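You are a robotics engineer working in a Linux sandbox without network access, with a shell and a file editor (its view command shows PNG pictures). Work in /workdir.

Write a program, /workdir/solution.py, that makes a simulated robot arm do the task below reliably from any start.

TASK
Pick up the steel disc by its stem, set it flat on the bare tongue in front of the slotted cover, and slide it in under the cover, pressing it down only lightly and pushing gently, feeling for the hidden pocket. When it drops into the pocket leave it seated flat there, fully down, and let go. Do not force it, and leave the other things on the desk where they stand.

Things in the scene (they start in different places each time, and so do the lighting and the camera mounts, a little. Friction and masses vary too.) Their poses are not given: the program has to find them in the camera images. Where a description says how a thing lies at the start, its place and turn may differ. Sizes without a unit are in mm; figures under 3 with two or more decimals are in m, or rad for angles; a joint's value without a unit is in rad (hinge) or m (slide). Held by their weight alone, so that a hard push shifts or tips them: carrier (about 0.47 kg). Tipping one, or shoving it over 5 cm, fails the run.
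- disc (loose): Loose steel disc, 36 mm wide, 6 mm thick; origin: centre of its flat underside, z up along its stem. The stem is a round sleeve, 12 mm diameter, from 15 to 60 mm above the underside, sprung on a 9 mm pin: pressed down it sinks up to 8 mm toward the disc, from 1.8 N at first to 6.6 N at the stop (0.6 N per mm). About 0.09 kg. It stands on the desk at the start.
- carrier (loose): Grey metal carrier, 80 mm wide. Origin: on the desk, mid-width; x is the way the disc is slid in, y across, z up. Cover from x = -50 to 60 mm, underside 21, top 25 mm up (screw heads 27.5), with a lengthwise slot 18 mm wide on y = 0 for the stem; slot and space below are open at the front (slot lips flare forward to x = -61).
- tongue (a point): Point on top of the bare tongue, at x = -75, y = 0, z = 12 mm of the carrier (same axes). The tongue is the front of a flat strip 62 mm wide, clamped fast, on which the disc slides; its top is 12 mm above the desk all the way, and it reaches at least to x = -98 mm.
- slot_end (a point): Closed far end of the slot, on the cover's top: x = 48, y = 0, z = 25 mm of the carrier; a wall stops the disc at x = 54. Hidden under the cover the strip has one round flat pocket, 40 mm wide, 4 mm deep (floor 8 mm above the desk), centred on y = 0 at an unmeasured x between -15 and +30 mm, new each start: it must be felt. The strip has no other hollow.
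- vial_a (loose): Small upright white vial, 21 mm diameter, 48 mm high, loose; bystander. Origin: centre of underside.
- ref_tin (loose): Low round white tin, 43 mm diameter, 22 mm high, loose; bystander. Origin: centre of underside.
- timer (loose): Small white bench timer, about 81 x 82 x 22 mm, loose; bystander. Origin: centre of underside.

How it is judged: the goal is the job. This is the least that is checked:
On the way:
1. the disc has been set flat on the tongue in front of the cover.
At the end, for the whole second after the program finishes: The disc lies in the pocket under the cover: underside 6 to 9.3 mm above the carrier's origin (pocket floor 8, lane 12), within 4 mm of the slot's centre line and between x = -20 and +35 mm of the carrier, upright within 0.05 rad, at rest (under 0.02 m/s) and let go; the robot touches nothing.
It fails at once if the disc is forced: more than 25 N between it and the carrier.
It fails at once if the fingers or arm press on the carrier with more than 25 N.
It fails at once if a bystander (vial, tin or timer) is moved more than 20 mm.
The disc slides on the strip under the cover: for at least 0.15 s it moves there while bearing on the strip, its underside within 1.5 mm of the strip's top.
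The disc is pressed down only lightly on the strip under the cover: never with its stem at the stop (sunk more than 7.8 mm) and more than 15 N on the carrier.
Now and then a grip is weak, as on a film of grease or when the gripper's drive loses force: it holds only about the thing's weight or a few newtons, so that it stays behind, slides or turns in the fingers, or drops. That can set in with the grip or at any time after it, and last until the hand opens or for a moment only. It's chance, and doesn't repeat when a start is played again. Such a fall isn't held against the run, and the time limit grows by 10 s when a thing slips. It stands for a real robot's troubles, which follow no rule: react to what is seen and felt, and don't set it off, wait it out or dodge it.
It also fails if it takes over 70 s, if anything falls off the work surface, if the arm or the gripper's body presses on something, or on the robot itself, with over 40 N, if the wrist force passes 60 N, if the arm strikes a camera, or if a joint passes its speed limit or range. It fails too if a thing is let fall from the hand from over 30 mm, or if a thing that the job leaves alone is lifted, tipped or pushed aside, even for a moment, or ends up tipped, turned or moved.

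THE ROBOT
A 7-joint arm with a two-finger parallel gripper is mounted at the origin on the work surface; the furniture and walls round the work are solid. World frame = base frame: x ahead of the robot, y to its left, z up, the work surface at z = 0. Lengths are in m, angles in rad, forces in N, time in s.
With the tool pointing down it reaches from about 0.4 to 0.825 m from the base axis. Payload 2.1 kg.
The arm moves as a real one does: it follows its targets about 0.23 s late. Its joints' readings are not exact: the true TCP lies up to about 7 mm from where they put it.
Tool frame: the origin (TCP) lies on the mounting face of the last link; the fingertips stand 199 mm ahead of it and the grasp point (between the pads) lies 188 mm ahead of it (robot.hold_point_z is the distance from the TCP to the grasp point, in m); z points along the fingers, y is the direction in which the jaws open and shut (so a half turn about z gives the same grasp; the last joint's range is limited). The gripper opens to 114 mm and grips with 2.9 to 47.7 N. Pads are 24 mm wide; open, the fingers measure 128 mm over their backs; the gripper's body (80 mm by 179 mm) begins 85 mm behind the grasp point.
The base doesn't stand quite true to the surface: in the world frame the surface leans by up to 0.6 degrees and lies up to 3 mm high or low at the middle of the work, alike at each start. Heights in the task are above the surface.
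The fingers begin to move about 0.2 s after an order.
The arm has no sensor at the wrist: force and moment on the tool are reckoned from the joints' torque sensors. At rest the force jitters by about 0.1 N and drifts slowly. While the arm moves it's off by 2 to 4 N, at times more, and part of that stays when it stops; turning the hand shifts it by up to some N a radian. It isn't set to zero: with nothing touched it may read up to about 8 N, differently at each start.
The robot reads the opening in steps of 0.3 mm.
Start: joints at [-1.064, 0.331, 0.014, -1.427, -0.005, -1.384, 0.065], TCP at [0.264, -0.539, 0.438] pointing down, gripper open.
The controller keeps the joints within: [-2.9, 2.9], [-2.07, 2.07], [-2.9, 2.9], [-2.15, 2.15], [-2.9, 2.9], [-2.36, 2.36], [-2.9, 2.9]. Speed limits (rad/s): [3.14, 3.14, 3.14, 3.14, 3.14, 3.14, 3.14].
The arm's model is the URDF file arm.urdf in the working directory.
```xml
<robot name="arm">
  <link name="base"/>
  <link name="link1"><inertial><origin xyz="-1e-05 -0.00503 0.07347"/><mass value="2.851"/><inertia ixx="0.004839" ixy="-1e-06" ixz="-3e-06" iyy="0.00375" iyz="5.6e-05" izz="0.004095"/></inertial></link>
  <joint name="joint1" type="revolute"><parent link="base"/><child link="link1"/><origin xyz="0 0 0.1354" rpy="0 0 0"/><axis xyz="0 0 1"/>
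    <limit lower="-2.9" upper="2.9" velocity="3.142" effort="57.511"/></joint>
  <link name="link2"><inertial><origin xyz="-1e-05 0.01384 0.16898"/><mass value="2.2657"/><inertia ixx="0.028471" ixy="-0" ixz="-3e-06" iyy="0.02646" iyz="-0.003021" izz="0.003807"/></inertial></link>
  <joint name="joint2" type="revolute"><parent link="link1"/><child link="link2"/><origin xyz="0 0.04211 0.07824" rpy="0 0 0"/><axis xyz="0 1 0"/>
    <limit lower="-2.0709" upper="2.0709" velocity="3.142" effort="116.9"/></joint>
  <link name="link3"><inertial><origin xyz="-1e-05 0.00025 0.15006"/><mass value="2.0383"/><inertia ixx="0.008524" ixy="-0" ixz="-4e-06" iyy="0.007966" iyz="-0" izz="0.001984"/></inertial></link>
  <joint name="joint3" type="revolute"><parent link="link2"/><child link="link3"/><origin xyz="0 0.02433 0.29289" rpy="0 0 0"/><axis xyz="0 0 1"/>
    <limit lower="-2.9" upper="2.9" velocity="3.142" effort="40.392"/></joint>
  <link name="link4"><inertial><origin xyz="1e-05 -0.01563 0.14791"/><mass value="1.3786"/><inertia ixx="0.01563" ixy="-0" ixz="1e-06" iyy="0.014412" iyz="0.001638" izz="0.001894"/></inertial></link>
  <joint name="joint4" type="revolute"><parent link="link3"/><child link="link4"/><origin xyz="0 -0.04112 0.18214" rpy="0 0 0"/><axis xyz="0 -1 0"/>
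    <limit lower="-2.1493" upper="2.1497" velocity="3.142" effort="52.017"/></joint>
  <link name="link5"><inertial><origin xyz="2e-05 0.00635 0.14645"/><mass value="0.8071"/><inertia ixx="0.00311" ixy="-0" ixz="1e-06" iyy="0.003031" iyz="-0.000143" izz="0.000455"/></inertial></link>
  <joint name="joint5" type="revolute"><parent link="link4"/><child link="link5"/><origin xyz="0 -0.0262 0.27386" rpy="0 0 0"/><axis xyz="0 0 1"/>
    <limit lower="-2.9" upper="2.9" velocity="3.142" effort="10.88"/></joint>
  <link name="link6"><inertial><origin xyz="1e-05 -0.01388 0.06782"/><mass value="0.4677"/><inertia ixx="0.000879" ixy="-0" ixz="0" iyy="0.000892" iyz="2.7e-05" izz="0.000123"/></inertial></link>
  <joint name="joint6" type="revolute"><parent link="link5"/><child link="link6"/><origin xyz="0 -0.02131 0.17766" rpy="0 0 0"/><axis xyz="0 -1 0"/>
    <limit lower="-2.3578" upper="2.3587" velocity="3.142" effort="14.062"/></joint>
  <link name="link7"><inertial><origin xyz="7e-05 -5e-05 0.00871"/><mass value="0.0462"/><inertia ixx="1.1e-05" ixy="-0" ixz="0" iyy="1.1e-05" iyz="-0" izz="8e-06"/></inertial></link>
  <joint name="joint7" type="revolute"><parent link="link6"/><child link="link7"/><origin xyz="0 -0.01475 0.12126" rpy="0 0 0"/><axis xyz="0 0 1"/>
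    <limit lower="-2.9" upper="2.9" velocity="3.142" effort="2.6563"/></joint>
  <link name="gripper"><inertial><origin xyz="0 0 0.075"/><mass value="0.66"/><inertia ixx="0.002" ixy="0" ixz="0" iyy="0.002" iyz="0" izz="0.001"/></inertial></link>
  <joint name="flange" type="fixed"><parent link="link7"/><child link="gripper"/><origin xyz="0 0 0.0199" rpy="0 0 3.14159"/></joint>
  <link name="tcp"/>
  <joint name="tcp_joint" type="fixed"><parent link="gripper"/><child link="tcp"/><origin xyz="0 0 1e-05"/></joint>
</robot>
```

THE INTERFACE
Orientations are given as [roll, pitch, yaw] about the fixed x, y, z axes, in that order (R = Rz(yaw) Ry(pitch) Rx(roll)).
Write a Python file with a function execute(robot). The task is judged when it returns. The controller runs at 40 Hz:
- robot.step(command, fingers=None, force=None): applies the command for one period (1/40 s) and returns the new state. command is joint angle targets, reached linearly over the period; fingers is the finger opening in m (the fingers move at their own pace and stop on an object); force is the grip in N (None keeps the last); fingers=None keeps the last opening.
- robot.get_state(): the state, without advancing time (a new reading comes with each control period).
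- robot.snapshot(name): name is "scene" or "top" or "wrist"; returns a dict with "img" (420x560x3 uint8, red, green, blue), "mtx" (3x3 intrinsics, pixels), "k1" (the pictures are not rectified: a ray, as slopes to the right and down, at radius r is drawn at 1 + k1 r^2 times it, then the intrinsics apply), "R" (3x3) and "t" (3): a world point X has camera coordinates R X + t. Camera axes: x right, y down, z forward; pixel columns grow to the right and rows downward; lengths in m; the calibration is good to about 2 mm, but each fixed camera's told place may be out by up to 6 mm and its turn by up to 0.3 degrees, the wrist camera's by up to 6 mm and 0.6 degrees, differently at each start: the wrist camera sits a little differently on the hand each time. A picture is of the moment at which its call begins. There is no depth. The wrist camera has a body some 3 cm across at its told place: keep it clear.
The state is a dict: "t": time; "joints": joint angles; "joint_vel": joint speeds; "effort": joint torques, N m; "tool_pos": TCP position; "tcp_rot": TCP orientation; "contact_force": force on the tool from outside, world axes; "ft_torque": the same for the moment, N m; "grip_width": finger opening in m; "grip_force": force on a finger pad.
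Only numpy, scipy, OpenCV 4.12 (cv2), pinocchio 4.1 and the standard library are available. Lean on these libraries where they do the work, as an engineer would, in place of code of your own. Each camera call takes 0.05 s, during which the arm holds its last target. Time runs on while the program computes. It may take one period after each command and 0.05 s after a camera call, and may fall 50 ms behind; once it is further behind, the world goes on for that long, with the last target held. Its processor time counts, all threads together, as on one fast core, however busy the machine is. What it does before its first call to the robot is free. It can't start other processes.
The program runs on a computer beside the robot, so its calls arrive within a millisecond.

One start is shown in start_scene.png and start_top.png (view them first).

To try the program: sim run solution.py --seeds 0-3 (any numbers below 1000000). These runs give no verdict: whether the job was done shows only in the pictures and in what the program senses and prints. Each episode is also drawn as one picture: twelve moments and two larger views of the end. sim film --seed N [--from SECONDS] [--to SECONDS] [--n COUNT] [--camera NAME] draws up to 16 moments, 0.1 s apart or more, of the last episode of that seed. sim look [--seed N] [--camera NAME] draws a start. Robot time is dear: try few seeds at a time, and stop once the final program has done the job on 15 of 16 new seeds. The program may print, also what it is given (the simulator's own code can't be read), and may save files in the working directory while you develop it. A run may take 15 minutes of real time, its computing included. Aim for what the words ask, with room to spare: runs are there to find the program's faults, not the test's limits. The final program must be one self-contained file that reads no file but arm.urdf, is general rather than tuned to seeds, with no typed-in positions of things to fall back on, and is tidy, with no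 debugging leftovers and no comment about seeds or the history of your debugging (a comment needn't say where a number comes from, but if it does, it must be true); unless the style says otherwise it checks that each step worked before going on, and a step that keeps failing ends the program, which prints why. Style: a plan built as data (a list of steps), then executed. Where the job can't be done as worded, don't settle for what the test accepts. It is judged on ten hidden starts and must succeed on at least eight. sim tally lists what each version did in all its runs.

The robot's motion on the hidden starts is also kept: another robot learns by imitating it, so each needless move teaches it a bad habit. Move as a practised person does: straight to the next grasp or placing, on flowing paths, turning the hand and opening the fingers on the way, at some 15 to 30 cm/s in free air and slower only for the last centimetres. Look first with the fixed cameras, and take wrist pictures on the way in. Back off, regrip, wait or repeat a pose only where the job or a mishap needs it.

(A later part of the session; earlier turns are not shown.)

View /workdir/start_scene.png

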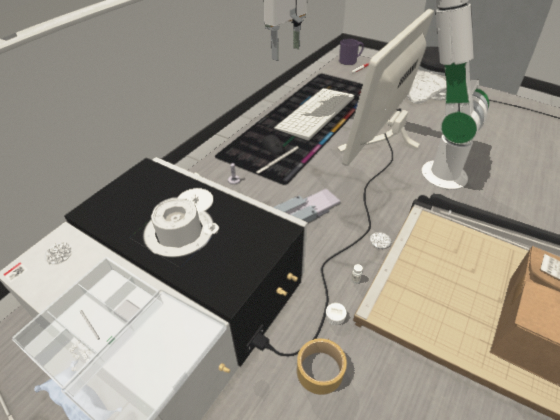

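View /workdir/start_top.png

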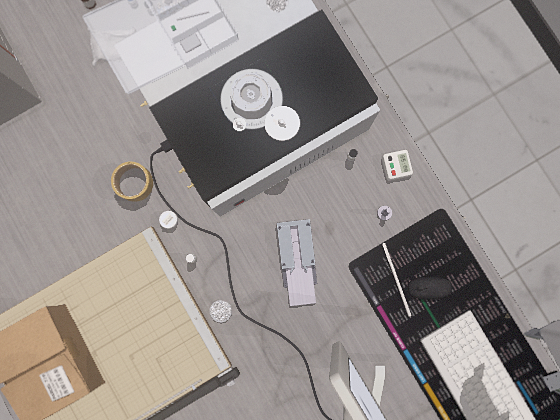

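```bash
cd /workdir; python3 - <<'E'
s=open('solution.py').read()
def rep(a,b,new):
    global s
    i=s.index(a);j=s.index(b,i) if b else len(s);s=s[:i]+new+s[j:]
rep('"""Pick up','from collections','''"""Pick up a steel disc by its stem, slide it under a slotted cover and seat it in a hidden pocket.

The overhead camera finds the disc and the carrier, and the wrist camera refines both on the way
in. The pocket is felt: the sprung stem unloads at once when the disc drops. A slipping grip feels
the same, so a wrist picture then has to show that the disc's hub has really sunk.
The job is the list PLAN at the end of the file, which execute() works through.
"""
''')
rep('# The disc, and the carrier','SCREWS =','''# The disc, and the carrier in its own frame.
DISC_RADIUS, DISC_THICKNESS, DISC_WEIGHT = 18 * MM, 6 * MM, 0.9
HUB_RADIUS, HUB_HEIGHT = 8 * MM, 8 * MM  # the dark ring at the foot of the stem
STEM_WIDTH, STEM_TOP = 12 * MM, 60 * MM
STRIP_TOP, COVER_TOP, POCKET_DEPTH = 12 * MM, 25 * MM, 4 * MM
DROP_RANGE = (-19 * MM, 32 * MM)  # of x: wherever the pocket lies, the disc drops within this
TONGUE = np.array([-76 * MM, 0, STRIP_TOP])
''')
rep('PRESS_DEPTH =','\n\nclass Mishap','''PRESS_DEPTH = 5 * MM  # more than the pocket's depth, less than the stem's travel
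FREE_SPEED, SLIDE_SPEED, FEEL_SPEED = 0.28, 0.045, 0.014
FELT = 1.25  # a sudden change of force that is not noise, N
LEAST_PRESS, MOST_PRESS, COLLISION = 3.2, 8.5, 15.0  # N
''')
rep('    """A step did not work','    def __init__','''    """A step did not work; `remedy` names the step to go on from, None to give up."""

''')
rep('    def __init__(self, shot','    def project','''    def __init__(self, shot, correction=np.eye(4)):
        self.rgb = shot["img"].astype(np.float32)
        self.log = np.log(cv2.cvtColor(self.rgb, cv2.COLOR_RGB2GRAY) + 8)
        self.focal, self.centre = np.diag(shot["mtx"])[:2], shot["mtx"][:2, 2]
        self.k1 = shot["k1"]
        self.extrinsic = correction @ pin.SE3(np.array(shot["R"]), np.array(shot["t"])).homogeneous
        self.camera = np.linalg.inv(self.extrinsic)

''')
rep('def fit_outline','def calibrate_wrist','''def fit_outline(image, draw, downhill, spread, search, contrast):
    """Fit the outline draw(parameters) to edges where the image falls along `downhill`.

    Each parameter is expected within about its `spread` of zero, and the outline within `search`
    pixels of draw(0). Returns the parameters, and for each point whether it lies on an edge.
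    """
    scaled = np.zeros(len(spread))
    trials = draw(scaled) + shifts(search, 1.5)
    fall = sample(image, trials - 1.5 * downhill) - sample(image, trials + 1.5 * downhill)
    pixels = trials[np.clip(fall, -contrast, contrast).mean(1).argmax()]
    for reach in (min(search, 5), 2.5, 2):
        offsets = np.arange(-reach - 1, reach + 1.1, 0.25)
        profile = sample(image, pixels[:, None] + downhill[:, None] * offsets[:, None])
        fall = profile[:, :-8] - profile[:, 8:]
        steepest = fall.argmax(1)
        edge = pixels + downhill * offsets[steepest + 4, None]
        weight = np.clip(3 * fall.max(1) / contrast - 0.5, 0, 1)
        weight[(steepest == 0) | (steepest == fall.shape[1] - 1)] = 0

        def misfit(p):
            return np.r_[weight * np.sum((draw(p * spread) - edge) * downhill, 1), 0.4 * p]

        scaled = least_squares(misfit, scaled, loss="soft_l1", f_scale=0.4, max_nfev=8, ftol=1e-3).x
        pixels = draw(scaled * spread)
    return scaled * spread, (weight > 0.5) & (np.abs(np.sum((pixels - edge) * downhill, 1)) < 1)


''')
rep('    points, to_world =','def refine_carrier','''    points = np.array(points)
    shift, on_edge = fit_outline(
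        np.clip(greenness, 0, 0.15), lambda p: view.project(points + view.camera[:3, :3] @ p),
        unit(np.array(outward)), np.full(3, 4 * MM), search=18, contrast=0.06)
    LOG.append(('cal', shift * 1e3, on_edge.mean()))
    return pose(shift) if on_edge.mean() > 0.35 else None


def hub_arc(view, disc):
    """Points of the hub's edge on the camera's side of the stem, and their inward normals."""
    spokes = ring(1, 72)
    spokes = spokes[spokes @ unit(level(view.camera[:3, 3] - disc)) > 0.1]
    centre = disc + UP * HUB_HEIGHT
    points = centre + spokes * HUB_RADIUS
    return points, unit(view.project(centre) - view.project(points))


def refine_disc(view, guess, search):
    """The disc's place from its rim and hub in a wrist picture, or None. `search` is in pixels."""
    rim = guess + UP * DISC_THICKNESS + ring(DISC_RADIUS, 72)
    hub, inward = hub_arc(view, guess)
    outward = unit(view.project(rim) - view.project(rim.mean(0)))
    points = np.vstack([rim, hub])
    shift, on_edge = fit_outline(
        blur(view.log, 0.7), lambda p: view.project(points + p), np.vstack([outward, inward]),
        np.array([20, 20, 3]) * MM, search, contrast=0.15)
    on_rim, on_hub = on_edge[:len(rim)].mean(), on_edge[len(rim):].mean()
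    LOG.append(('disc', guess * 1e3, shift * 1e3, on_rim, on_hub))
    return guess + shift if on_hub > 0.3 and on_rim + on_hub > 0.8 else None


def refine_hub(view, guess, search, carrier=None, across=20 * MM):
    """The place of a disc of known height from its hub alone, or None.

    With a carrier, only the part that shows through its slot is used. `across` is how far the
    disc may be from the guess in the direction in which the jaws shut.
    """
    hub, inward = hub_arc(view, guess)
    if carrier is not None:
        showing = np.abs((hub - guess) @ carrier[:3, 1] + 2 * MM) < 6.5 * MM
        hub, inward = hub[showing], inward[showing]
    axes = pin.rpy.rpyToMatrix(0, 0, HAND_YAW)[:, :2]
    shift, on_edge = fit_outline(
        blur(view.log, 0.7), lambda p: view.project(hub + axes @ p), inward,
        np.array([20 * MM, across]), search, contrast=0.4)
    LOG.append(('hub', shift * 1e3, on_edge.mean(), len(hub)))
    return guess + axes @ shift if on_edge.mean() > 0.5 else None


''')
rep('    slack = 4\n','    spread = np.array([10 * MM','''    trials = view.project(apply(guess, SCREWS)) + shifts(search, 2)
    nearby = sample(cv2.dilate(dark, np.ones((5, 5))), trials)
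    trials = trials[np.minimum(nearby, 0.35).sum(1).argmax()] + shifts(6, 1)
    response = sample(dark, trials)
    pixels, strength = trials[response.argmax(0), np.arange(len(SCREWS))], response.max(0)
    for _ in range(3):
        trials = pixels + shifts(2.5, 0.5)
        weight = np.maximum(sample(dark, trials) - 0.6 * strength, 1e-9)[..., None]
        pixels = (trials * weight).sum(0) / weight.sum(0)
    inside = np.all((pixels > 6) & (pixels < np.array(dark.shape[::-1]) - 6), axis=1)
    seen = inside & (strength > max(0.12, 0.55 * strength.max()))
    if seen.sum() < 3:
        LOG.append(('car none', strength))
        return None
''')
rep('def ease','class Arm','''def ease(u, ramp):
    """The share of a stroke done at the share u of its time, `ramp` of which is for speeding up."""
    if u <= 0:
        return 0.0
    if u > 0.5:
        return 1 - ease(1 - u, ramp)
    if u > ramp:
        return (u - ramp / 2) / (1 - ramp)
    return (u - ramp / np.pi * np.sin(np.pi * u / ramp)) / 2 / (1 - ramp)


''')
rep('    def glide','    def tick','''    def glide(self, change, speed, delay=0.0):
        """Add a stroke at a steady speed."""
        ramp_time = 0.2
        duration = max(np.linalg.norm(change) / speed, ramp_time) + ramp_time
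        self.stroke(change, duration, delay, ramp_time / duration)

    def halt(self, at=None):
        """Drop all strokes, and stay at the present target or go to `at`, close by."""
        self.origin, self.strokes = self.target, []
        if at is not None:
            self.stroke(at - self.goal, 3 * PERIOD)

    def trim(self, error):
        """Work off, little by little, a position error that contact forces keep up."""
        self.origin[:3] += 2.0 * PERIOD * error

''')
s=s.replace('''        self.tips.append(self.tip)
''','''        self.tips.append(self.tip)
        if np.linalg.norm(self.forces[-1] - self.forces[-10:][0]) > COLLISION:
            raise Mishap("the hand has run into something", None)
''')
rep('    def force_step',None,'''    def force_step(self):
        """How much the upward force on the hand has changed in the last few periods."""
        return self.force(2)[2] - self.force(3, ago=3)[2]


# ---------------------------------------------------------------- the job

class Job:
    """The steps of the job, and what is known about the disc and the carrier so far.

    A step returns None to go on down the plan, or the name of a step to skip to.
    """

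    def __init__(self, robot):
        self.robot, self.arm = robot, Arm(robot)
        self.wrist_correction = np.eye(4)
        self.tip_in_camera = None
        self.carrier = None  # its pose
        self.disc = None  # the centre of its underside, as last seen or felt
        self.hold = None  # from the fingertips to the disc's underside while it is held
        self.press_height = None  # of the fingertips while they press the disc on the strip
        self.unloaded = None  # the upward force read with nothing pressed or carried
        self.direction = 1  # of the search along the slot

    # What is seen and felt.

    def look(self):
        """A wrist picture, and where the fingertips were when it was taken."""
        view = View(self.robot.snapshot("wrist"), self.wrist_correction)
        return view, apply(view.camera, self.tip_in_camera)

    def see_carrier(self, view, search):
        found = refine_carrier(view, self.carrier, search)
        if found is not None:
            self.carrier = found
        return found is not None

    def see_hub(self, view, guess, search, across=20 * MM):
        """The disc's place, or None, if it stands on the strip or the cover near `guess`."""
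        x, _, z = self.local(guess)
        in_slot = x > -65 * MM and z < COVER_TOP - POCKET_DEPTH
        return refine_hub(view, guess, search, self.carrier if in_slot else None, across)

    def see_sliding(self):
        """Update the carrier and the hold from a picture; returns how far each seems to have moved.

        The disc's move is towards the camera, taking it to be on the strip: if it has dropped,
        it seems to have come closer. That move is None if the hub does not show.
        """
        view, tip = self.look()
        before = self.local(tip)
        self.see_carrier(view, 20)
        dragged = (before - self.local(tip))[0] * self.direction
        guess = self.resting(tip + self.hold, STRIP_TOP, view)
        found = self.see_hub(view, guess, 4.5, across=0.1 * MM)
        if found is None:
            return dragged, None
        self.hold = found - tip
        LOG.append(('sliding', self.local(found) * 1e3, dragged * 1e3))
        return dragged, (found - guess) @ unit(level(view.camera[:3, 3] - guess))

    def local(self, point):
        return apply(np.linalg.inv(self.carrier), point)

    def resting(self, disc, height, view):
        """Where a disc would be that looks the same in the view, but is `height` up the carrier."""
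        sight = disc + UP * HUB_HEIGHT - view.camera[:3, 3]
        return disc + sight * (height - self.local(disc)[2]) / (sight @ self.carrier[:3, 2])

    def support(self, point):
        """The height of the carrier's top under a point; 0 beside the carrier."""
        x, y, _ = self.local(point) / MM
        if -50 < x < 60 and abs(y) < 40:
            return COVER_TOP
        return STRIP_TOP if -105 < x < 0 and abs(y) < 31 else 0.0

    def held(self):
        """Where the held disc is, in the carrier's frame."""
        return self.local(self.arm.tip + self.hold)

    def check_held(self):
        if self.arm.state["grip_width"] < STEM_WIDTH - 3 * MM:
            self.disc = self.arm.tips[-4] + self.hold
            raise Mishap("the disc has slipped out of the fingers", "find the fallen disc")

    def run_holding(self, until=lambda: False, extra=0.0):
        return self.arm.run(lambda: self.check_held() or until(), extra)

    def close_fingers(self):
        arm = self.arm
        arm.fingers = 0.0
        arm.run(lambda: arm.state["grip_width"] < STEM_WIDTH, extra=1.0)
        arm.run(extra=2 * PERIOD)
        if abs(arm.state["grip_width"] - STEM_WIDTH) > 3 * MM:
            raise Mishap("the fingers have missed the stem", "find the fallen disc")
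        jaws = arm.hand[:3, 1]
        self.hold = self.disc - arm.tip
        LOG.append(('hold', self.hold * 1e3, (self.hold @ jaws) * 1e3))
        self.hold -= jaws * (self.hold @ jaws)
        self.press_height = arm.tip[2] - PRESS_DEPTH
        self.unloaded = arm.force()[2]

    def open_fingers(self):
        arm = self.arm
        arm.fingers = OPENING
        if not arm.run(lambda: arm.state["grip_width"] > 2 * STEM_WIDTH, extra=1.5):
            raise Mishap("the fingers do not open", None)

    # The steps.

    def survey(self):
        """Calibrate the wrist camera on the pads; find the disc and the carrier from overhead."""
        arm = self.arm
        wrist, top = View(self.robot.snapshot("wrist")), View(self.robot.snapshot("top"))
        correction = calibrate_wrist(wrist, arm.hand, arm.state["grip_width"])
        self.carrier, self.disc = spot_carrier(top), spot_disc(top)
        for name, found in (("pads", correction), ("carrier", self.carrier), ("disc", self.disc)):
            if found is None:
                raise Mishap(f"the cameras do not find the {name}", "survey")
        self.wrist_correction = correction
        self.tip_in_camera = apply(correction @ wrist.extrinsic, arm.tip)

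    def reach(self):
        """Swing over and down round the stem, correcting by two pictures on the way."""
        arm = self.arm
        arm.fingers = OPENING
        way = self.disc + UP * GRIP_HEIGHT - arm.goal
        duration = max(np.linalg.norm(way[:2]) / FREE_SPEED / 0.7, 0.75)
        descent = min(-way[2], 0.11)
        arm.stroke(level(way), duration, ramp=0.3)
        arm.stroke(UP * (way[2] + descent), duration, turn=HAND_YAW - arm.target[3])
        arm.stroke(-UP * descent, 1.35, delay=duration - 0.75)
        seen = False
        for distance in (0.085, 0.04):
            arm.run(lambda: arm.near_goal(distance), extra=LAG)
            view, search = self.look()[0], 12 if seen else 30
            if self.support(self.disc):
                found = self.see_hub(view, self.disc, search)
            else:
                found = refine_disc(view, self.disc, search)
            if found is not None:
                arm.stroke(found - self.disc, 0.35)
                self.disc, seen = found, True
        if not seen:
            raise Mishap("the disc is not where it was expected", "find the fallen disc")
        if not arm.run(lambda: arm.near_goal(10 * MM), extra=1.0):
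            raise Mishap("the hand does not get down to the stem", None)

    def grip(self):
        self.close_fingers()
        return "press" if self.support(self.disc) == STRIP_TOP else None

    def carry(self):
        """Lift the disc and bring it to just above the tongue, watching it and the carrier."""
        arm = self.arm

        def way_to_tongue():
            return apply(self.carrier, TONGUE + UP * 5 * MM) - self.hold - arm.goal

        def off_course():
            return arm.force_step() > 2 * FELT

        start = arm.tip[2]
        arm.stroke(UP * CARRY_HEIGHT, 0.6)
        way = way_to_tongue()
        duration = max(np.linalg.norm(way[:2]) / FREE_SPEED / 0.6, 0.9)
        arm.stroke(level(way), duration, delay=0.3, ramp=0.4)
        arm.stroke(UP * way[2], 0.9, delay=duration)
        self.run_holding(lambda: arm.tip[2] > start + 30 * MM)
        view, tip = self.look()
        found = refine_hub(view, tip + self.hold, 3)
        if found is not None and np.linalg.norm(found - tip - self.hold) < 1.5 * MM:
            self.hold = found - tip

        seen = False
        for distance in (0.055, 0.02):
            if self.run_holding(lambda: arm.near_goal(distance) or seen and off_course(), LAG):
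                view, tip = self.look()
                seen |= self.see_carrier(view, 10 if seen else 36)
                found = refine_hub(view, tip + self.hold, 3)
                if found is None or np.linalg.norm(found - tip - self.hold) > 1.5 * MM:
                    break
                arm.stroke(way_to_tongue(), 0.35)
        else:
            if not seen:
                raise Mishap("the wrist camera does not find the carrier", None)
            return
        print("The disc has shifted in the fingers: feeling for the tongue from higher up.")
        arm.halt()
        arm.stroke(level(way_to_tongue()) + UP * (arm.tip[2] + 4 * MM - arm.goal[2]), 0.6)
        self.run_holding(extra=LAG)
        if not self.see_carrier(self.look()[0], 10 if seen else 36):
            raise Mishap("the wrist camera does not find the carrier", None)
        arm.stroke(level(way_to_tongue()), 0.35)

    def set_down(self):
        """Lower the disc slowly until the tongue is felt."""
        arm = self.arm
        depth = self.local(arm.goal + self.hold)[2] - STRIP_TOP + 8 * MM
        arm.glide(-UP * depth, FEEL_SPEED, delay=max(arm.time_left - 0.35, 0))
        if not self.run_holding(lambda: arm.force_step() > FELT, extra=LAG):
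            raise Mishap("the tongue is not felt", "grip again")
        touch = arm.tips[-2]
        self.unloaded = arm.force(6, ago=3)[2] + DISC_WEIGHT
        self.press_height = touch[2] - PRESS_DEPTH
        arm.halt()
        early = self.local(touch + self.hold)[2] - STRIP_TOP
        LOG.append(('touch', self.local(touch + self.hold) * 1e3))
        if early > 6 * MM:
            self.hold -= UP * early
            raise Mishap("the stem has slid in the fingers", "grip again")

    def press(self):
        """Load the stem's spring lightly, and check that the grip bears that."""
        arm = self.arm
        arm.stroke(UP * (self.press_height - arm.goal[2]), 0.2)
        self.run_holding(lambda: arm.tip[2] < self.press_height + 0.8 * MM, extra=1.0)
        LOG.append(('press', arm.force()[2] - self.unloaded))
        if arm.force()[2] - self.unloaded < LEAST_PRESS:
            raise Mishap("the grip does not bear the press", "grip again")
        self.hold += UP * PRESS_DEPTH
        _, moved = self.see_sliding()
        if moved is None or abs(moved) > 2 * MM:
            raise Mishap("the stem has turned in the fingers", "grip again")

    def slide(self):
        """Push the disc along the slot's centre line until the stem's spring suddenly unloads."""
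        arm, sign = self.arm, self.direction
        if self.held()[0] < -60 * MM and abs(self.held()[1]) > 2.5 * MM:
            arm.glide(level(apply(self.carrier, TONGUE) - self.hold - arm.tip), SLIDE_SPEED)
            self.run_holding(extra=LAG)
        x, end = self.held()[0], DROP_RANGE[sign > 0]
        along = unit(level(self.carrier[:3, 0])) * sign
        arm.glide(along * (abs(end - x) + 10 * MM), FEEL_SPEED)
        run_up = DROP_RANGE[0] - 3 * MM - x
        if sign > 0 and run_up > 10 * MM:
            arm.glide(along * run_up * (1 - FEEL_SPEED / SLIDE_SPEED), SLIDE_SPEED - FEEL_SPEED)
        next_look = max(x + sign * 9 * MM, DROP_RANGE[0] - 12 * MM)

        while arm.time_left > -LAG and sign * (end - self.held()[0]) > 0:
            if arm.force()[2] - self.unloaded > MOST_PRESS:
                self.press_height += 0.05 * MM
            arm.trim(UP * (self.press_height - arm.tip[2]) - self.carrier[:3, 1] * self.held()[1])
            arm.tick()
            self.check_held()
            x = self.held()[0]
            if arm.force_step() < -FELT:
                LOG.append(('drop', self.held() * 1e3, arm.force_step()))
                arm.halt(at=arm.tip + along * 1 * MM)
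                return None
            if sign * (x - next_look) > 0:
                dragged, moved = self.see_sliding()
                next_look = self.held()[0] + sign * 12 * MM
                if dragged > 2 * MM and x > DROP_RANGE[0]:
                    print("The carrier moves with the disc: it is in the pocket already.")
                    arm.halt(at=arm.tip - along * 1 * MM)
                    arm.run(extra=LAG)
                    return "let go"
                if moved is not None and moved * sign < -1.5 * MM:
                    raise Mishap("the stem has turned in the fingers", "grip again")
        self.direction = -sign
        arm.halt(at=arm.tip)
        raise Mishap("no pocket was felt along the slot", "slide")

    def check_seat(self):
        """Tell a drop from a slip: only a drop takes the hub down, away from the fingers."""
        self.run_holding(extra=LAG)
        _, moved = self.see_sliding()
        LOG.append(('seat', moved, self.arm.force()[2] - self.unloaded))
        sunk = moved is not None and 0.6 * MM < moved < 2.5 * MM
        if not sunk or self.held()[0] < DROP_RANGE[0]:
            raise Mishap("the press gave way but the disc has not dropped", "grip again")

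    def let_go(self):
        """Open, rise clear of the stem, and check that the disc has stayed in the slot."""
        arm = self.arm
        self.disc = arm.tip + self.hold
        self.open_fingers()
        arm.stroke(UP * 50 * MM, 0.6)
        arm.run(lambda: arm.near_goal(4 * MM), extra=1.0)
        view = self.look()[0]
        self.see_carrier(view, 10)
        found = self.see_hub(view, self.resting(self.disc, STRIP_TOP - POCKET_DEPTH, view), 8)
        if found is None or np.linalg.norm(level(found - self.disc)) > 6 * MM:
            raise Mishap("the disc is not seen where it was left", None)
        print(f"The disc is seated at x = {self.local(found)[0] / MM:.0f} mm of the carrier.")
        LOG.append(('final', self.local(found) * 1e3))

    def grip_again(self):
        """With the disc on the strip: let it stand free, and take the stem afresh."""
        arm = self.arm
        arm.halt(at=arm.tip)
        self.disc = apply(self.carrier, np.r_[self.held()[:2], STRIP_TOP])
        self.open_fingers()
        arm.stroke(UP * (self.disc[2] + GRIP_HEIGHT - arm.goal[2]), 0.3)
        arm.run(extra=LAG)
        view = self.look()[0]
        self.see_carrier(view, 20)
        found = self.see_hub(view, self.disc, 15)
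        if found is None:
            raise Mishap("the disc is not between the fingers", "find the fallen disc")
        self.disc = found
        arm.stroke(self.disc + UP * GRIP_HEIGHT - arm.goal, 0.3)
        self.close_fingers()
        return "press"

    def find_fallen(self):
        """Look for the disc standing near where it was lost, on the desk or on the carrier."""
        arm = self.arm
        arm.halt()
        arm.fingers = OPENING
        lost = self.disc
        for clearance in (25 * MM, 80 * MM):
            height = self.carrier[2, 3] + self.support(lost) + STEM_TOP + clearance
            arm.stroke(UP * max(height - arm.goal[2], 0), 0.4)
            arm.stroke(level(lost - arm.goal), 0.7, delay=0.2)
            arm.run(extra=LAG)
            view = self.look()[0]
            self.see_carrier(view, 36)
            for top in (0.0, STRIP_TOP, COVER_TOP):
                guess = apply(self.carrier, np.r_[self.local(lost)[:2], top])
                found = (refine_hub if top else refine_disc)(view, guess, 60)
                if found is not None and self.support(found) == top:
                    self.disc = found
                    return "reach"
        raise Mishap("the disc is not seen standing upright", None)


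Step = namedtuple("Step", "name action")

PLAN = [
    Step("survey", Job.survey),
    Step("reach", Job.reach),
    Step("grip", Job.grip),
    Step("carry", Job.carry),
    Step("set down", Job.set_down),
    Step("press", Job.press),
    Step("slide", Job.slide),
    Step("check the seat", Job.check_seat),
    Step("let go", Job.let_go),
]
REMEDIES = [  # each ends by naming the step of the plan to go on from
    Step("grip again", Job.grip_again),
    Step("find the fallen disc", Job.find_fallen),
]
MOST_FAILURES = 4  # of any one step

LOG = []

def execute(robot):
    job, failures = Job(robot), Counter()
    actions = dict(PLAN + REMEDIES)
    following = {step.name: after.name for step, after in zip(PLAN, PLAN[1:])}
    name = PLAN[0].name
    while name is not None:
        try:
            LOG.append(('==', name))
            name = actions[name](job) or following.get(name)
        except Mishap as mishap:
            failures[name] += 1
            if mishap.remedy is None or failures[name] >= MOST_FAILURES:
                print(f"Giving up at '{name}': {mishap}.")
                robot.step(job.arm.state["joints"])
                return
            print(f"At '{name}': {mishap}. Next: {mishap.remedy}.")
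            name = mishap.remedy
''')
open('solution.py','w').write(s)
E
cat solution.py harness.py > dev.py; sim run dev.py --seeds 1-2; python3 show.py 1
```

View /workdir/z.png

View /workdir/z2.png

```text
seed 1: ran (12.67 s, 0.07 s of it while the program computed)
  peaks (forces smoothed over 0.04 s; joint_speed as a share of its limit): {'wrist_N': 5.29, 'joint_speed': 0.28}
  printed:
    The disc is seated at x = -3 mm of the carrier.
    run 1
    0.0 == survey
    0.1 cal [-4.06  1.82 -1.14] 0.38
    0.17 == reach
    2.42 disc [ 468. -150.    0.] [ 5.72 -6.86 -5.37] 0.89 0.97
    2.8 disc [ 473.72 -156.86   -5.37] [ 0.33 -0.33  1.97] 0.76 1.0
    3.0 == grip
    3.52 hold [ -0.11   0.13 -38.35] -0.18
    3.52 == carry
    4.12 hub [0.34 0.17] 1.0 34
    4.7 car [495.86 -43.32   2.72] [-0.01  0.02 -1.65] [0.23 0.2  0.23 0.23] [ 0.    0.05 -0.13 -0.07  0.11  0.18  0.02 -0.17]
    4.7 hub [0.05 0.06] 0.97 34
    5.17 car [495.73 -43.2    2.51] [ 0.03  0.03 -1.74] [0.21 0.22 0.22 0.2 ] [-0.35 -0.04 -0.16  0.03  0.17  0.35  0.36 -0.37]
    5.17 hub [ 0.03 -0.03] 1.0 34
    5.17 == set down
    6.35 touch [-76.01  -0.07   5.62]
    6.35 == press
    6.85 press 3.99
    6.9 car [496.02 -43.58   2.07] [ 0.01  0.15 -1.57] [0.21 0.19 0.22 0.15] [ 0.04  0.29  0.   -0.01  0.21  0.   -0.28 -0.3 ]
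    6.9 hub [-0.11 -0.03] 0.91 34
    6.9 sliding [-74.76   1.71  12.  ] 0.39
    6.9 == slide
    8.25 car [496.05 -43.33   2.47] [ 0.02  0.16 -1.62] [0.3  0.17 0.21 0.05] [ 0.03 -0.02 -0.05 -0.03  0.02  0.04]
    8.25 hub [-0.16  0.01] 1.0 15
    8.25 sliding [-31.09  -0.35  12.  ] 0.03
    8.75 car [496.08 -43.28   2.62] [ 0.05  0.19 -1.69] [0.34 0.19 0.22 0.07] [-0.   -0.1  -0.11  0.08  0.12  0.01]
    8.75 hub [-0.19  0.01] 1.0 15
    8.75 sliding [-19.02  -0.45  12.  ] 0.04
    9.68 car [495.92 -43.21   2.29] [ 0.04  0.2  -1.68] [0.37 0.19 0.21 0.35] [-0.09 -0.01 -0.01  0.07  0.1  -0.07]
    9.68 hub [-0.34  0.  ] 1.0 15
    9.68 sliding [-6.86 -0.6  12.  ] -0.16
    9.82 drop [-4.1   0.11 11.89] -1.33
    9.82 == check the seat
    10.2 car [496.03 -43.17   2.55] [ 0.03  0.21 -1.69] [0.41 0.19 0.23 0.37] [-0.02  0.03  0.02  0.01 -0.   -0.05]
    10.2 hub [1.26 0.1 ] 1.0 15
    10.2 sliding [-2.08  1.26 12.  ] 0.11
    10.2 seat 0.0 1.84
    10.2 == let go
    11.38 car [495.69 -43.1    2.17] [ 0.05  0.24 -1.69] [0.34 0.21 0.22 0.32] [-0.01 -0.06 -0.12  0.04  0.12  0.07  0.02 -0.06]
    11.38 hub [-0.12  0.38] 1.0 15
    11.38 final [-2.92  0.58  8.  ]
seed 2: ran (15.51 s, 0.08 s of it while the program computed)
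  peaks (forces smoothed over 0.04 s; joint_speed as a share of its limit): {'wrist_N': 5.25, 'joint_speed': 0.24}
  printed:
    The disc is seated at x = 26 mm of the carrier.
    run 2
    0.0 == survey
    0.1 cal [0.52 3.78 0.2 ] 0.78
    0.18 == reach
    2.76 disc [ 608. -170.    0.] [-3.83  1.46 -5.74] 0.88 1.0
    3.13 disc [ 604.17 -168.54   -5.74] [-0.51 -0.34  0.87] 0.86 1.0
    3.36 == grip
    3.88 hold [  0.53   0.82 -38.46] -0.44
    3.88 == carry
    4.51 hub [ 0.19 -0.8 ] 1.0 33
    5.31 car [519.06 -61.66   1.38] [  0.02   0.01 -14.38] [0.31 0.34 0.35 0.13] [ 0.01 -0.07 -0.09  0.05  0.09  0.01]
    5.31 hub [-0.09  0.1 ] 0.97 33
    5.78 car [519.4  -62.47   1.67] [  0.03  -0.02 -14.4 ] [0.36 0.41 0.46 0.43] [-0.02 -0.08 -0.04 -0.05 -0.06  0.1   0.13  0.04]
    5.78 hub [-0.01 -0.01] 0.97 34
    5.78 == set down
    7.01 touch [-76.06   0.22   5.09]
    7.01 == press
    7.53 press 4.09
    7.58 car [519.46 -62.62   1.64] [  0.02  -0.01 -14.43] [0.36 0.38 0.44 0.44] [-0.02  0.02  0.02  0.02  0.01 -0.02 -0.01 -0.02]
    7.58 hub [-0.18  0.03] 1.0 34
    7.58 sliding [-74.85   2.2   12.  ] 0.1
    7.58 == slide
    8.96 car [519.76 -62.14   1.73] [  0.01  -0.02 -14.42] [0.39 0.36 0.43 0.09] [-0.04  0.01  0.05  0.04 -0.01 -0.05]
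    8.96 hub [-0.05 -0.01] 1.0 11
    8.96 sliding [-30.12  -0.19  12.  ] 0.17
    9.51 car [519.64 -62.09   1.65] [ -0.01  -0.03 -14.41] [0.38 0.35 0.44 0.41] [-0.07  0.01  0.07  0.04 -0.04 -0.04  0.04 -0.  ]
    9.51 hub [-0.2   0.05] 1.0 11
    9.51 sliding [-17.89  -0.53  12.  ] -0.13
    10.43 car [519.64 -61.92   1.55] [ -0.01  -0.03 -14.5 ] [0.42 0.35 0.47 0.08] [ 0.03  0.01 -0.01 -0.05 -0.02  0.04]
    10.43 hub [-0.03 -0.02] 1.0 11
    10.43 sliding [-5.52 -0.13 12.  ] -0.05
    11.36 car [519.64 -61.8    1.44] [  0.01  -0.01 -14.44] [0.43 0.36 0.44 0.05] [-0.   -0.05 -0.05  0.04  0.06  0.  ]
    11.36 hub [-0.08 -0.  ] 1.0 11
    11.36 sliding [ 6.67 -0.18 12.  ] -0.01
    12.28 car [519.74 -61.63   1.75] [ -0.    -0.03 -14.43] [0.43 0.36 0.44 0.05] [ 0.01  0.06  0.06 -0.06 -0.07  0.01]
    12.28 hub [-0.14  0.  ] 1.0 11
    12.28 sliding [18.8  -0.17 12.  ] 0.04
    12.66 drop [24.36 -0.16 11.82] -1.59
    12.66 == check the seat
    13.03 car [519.81 -61.54   1.72] [ -0.01  -0.04 -14.43] [0.44 0.37 0.38 0.13] [ 0.02  0.03  0.01 -0.04 -0.03  0.02]
    13.03 hub [1.25 0.05] 1.0 11
    13.03 sliding [26.34  0.75 12.  ] 0.04
    13.03 seat 0.0 1.55
    13.03 == let go
    14.21 car [519.84 -61.59   1.57] [  0.03  -0.02 -14.45] [0.42 0.38 0.38 0.14] [ 0.14 -0.02 -0.15 -0.16  0.01  0.19]
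    14.21 hub [-0.07  0.18] 1.0 11
    14.21 final [25.56 -0.18  8.  ]
seed 1 drawn, picture: /workdir/pics/film_16_1.png
seed 2 drawn, picture: /workdir/pics/film_16_2.png
2 run
```

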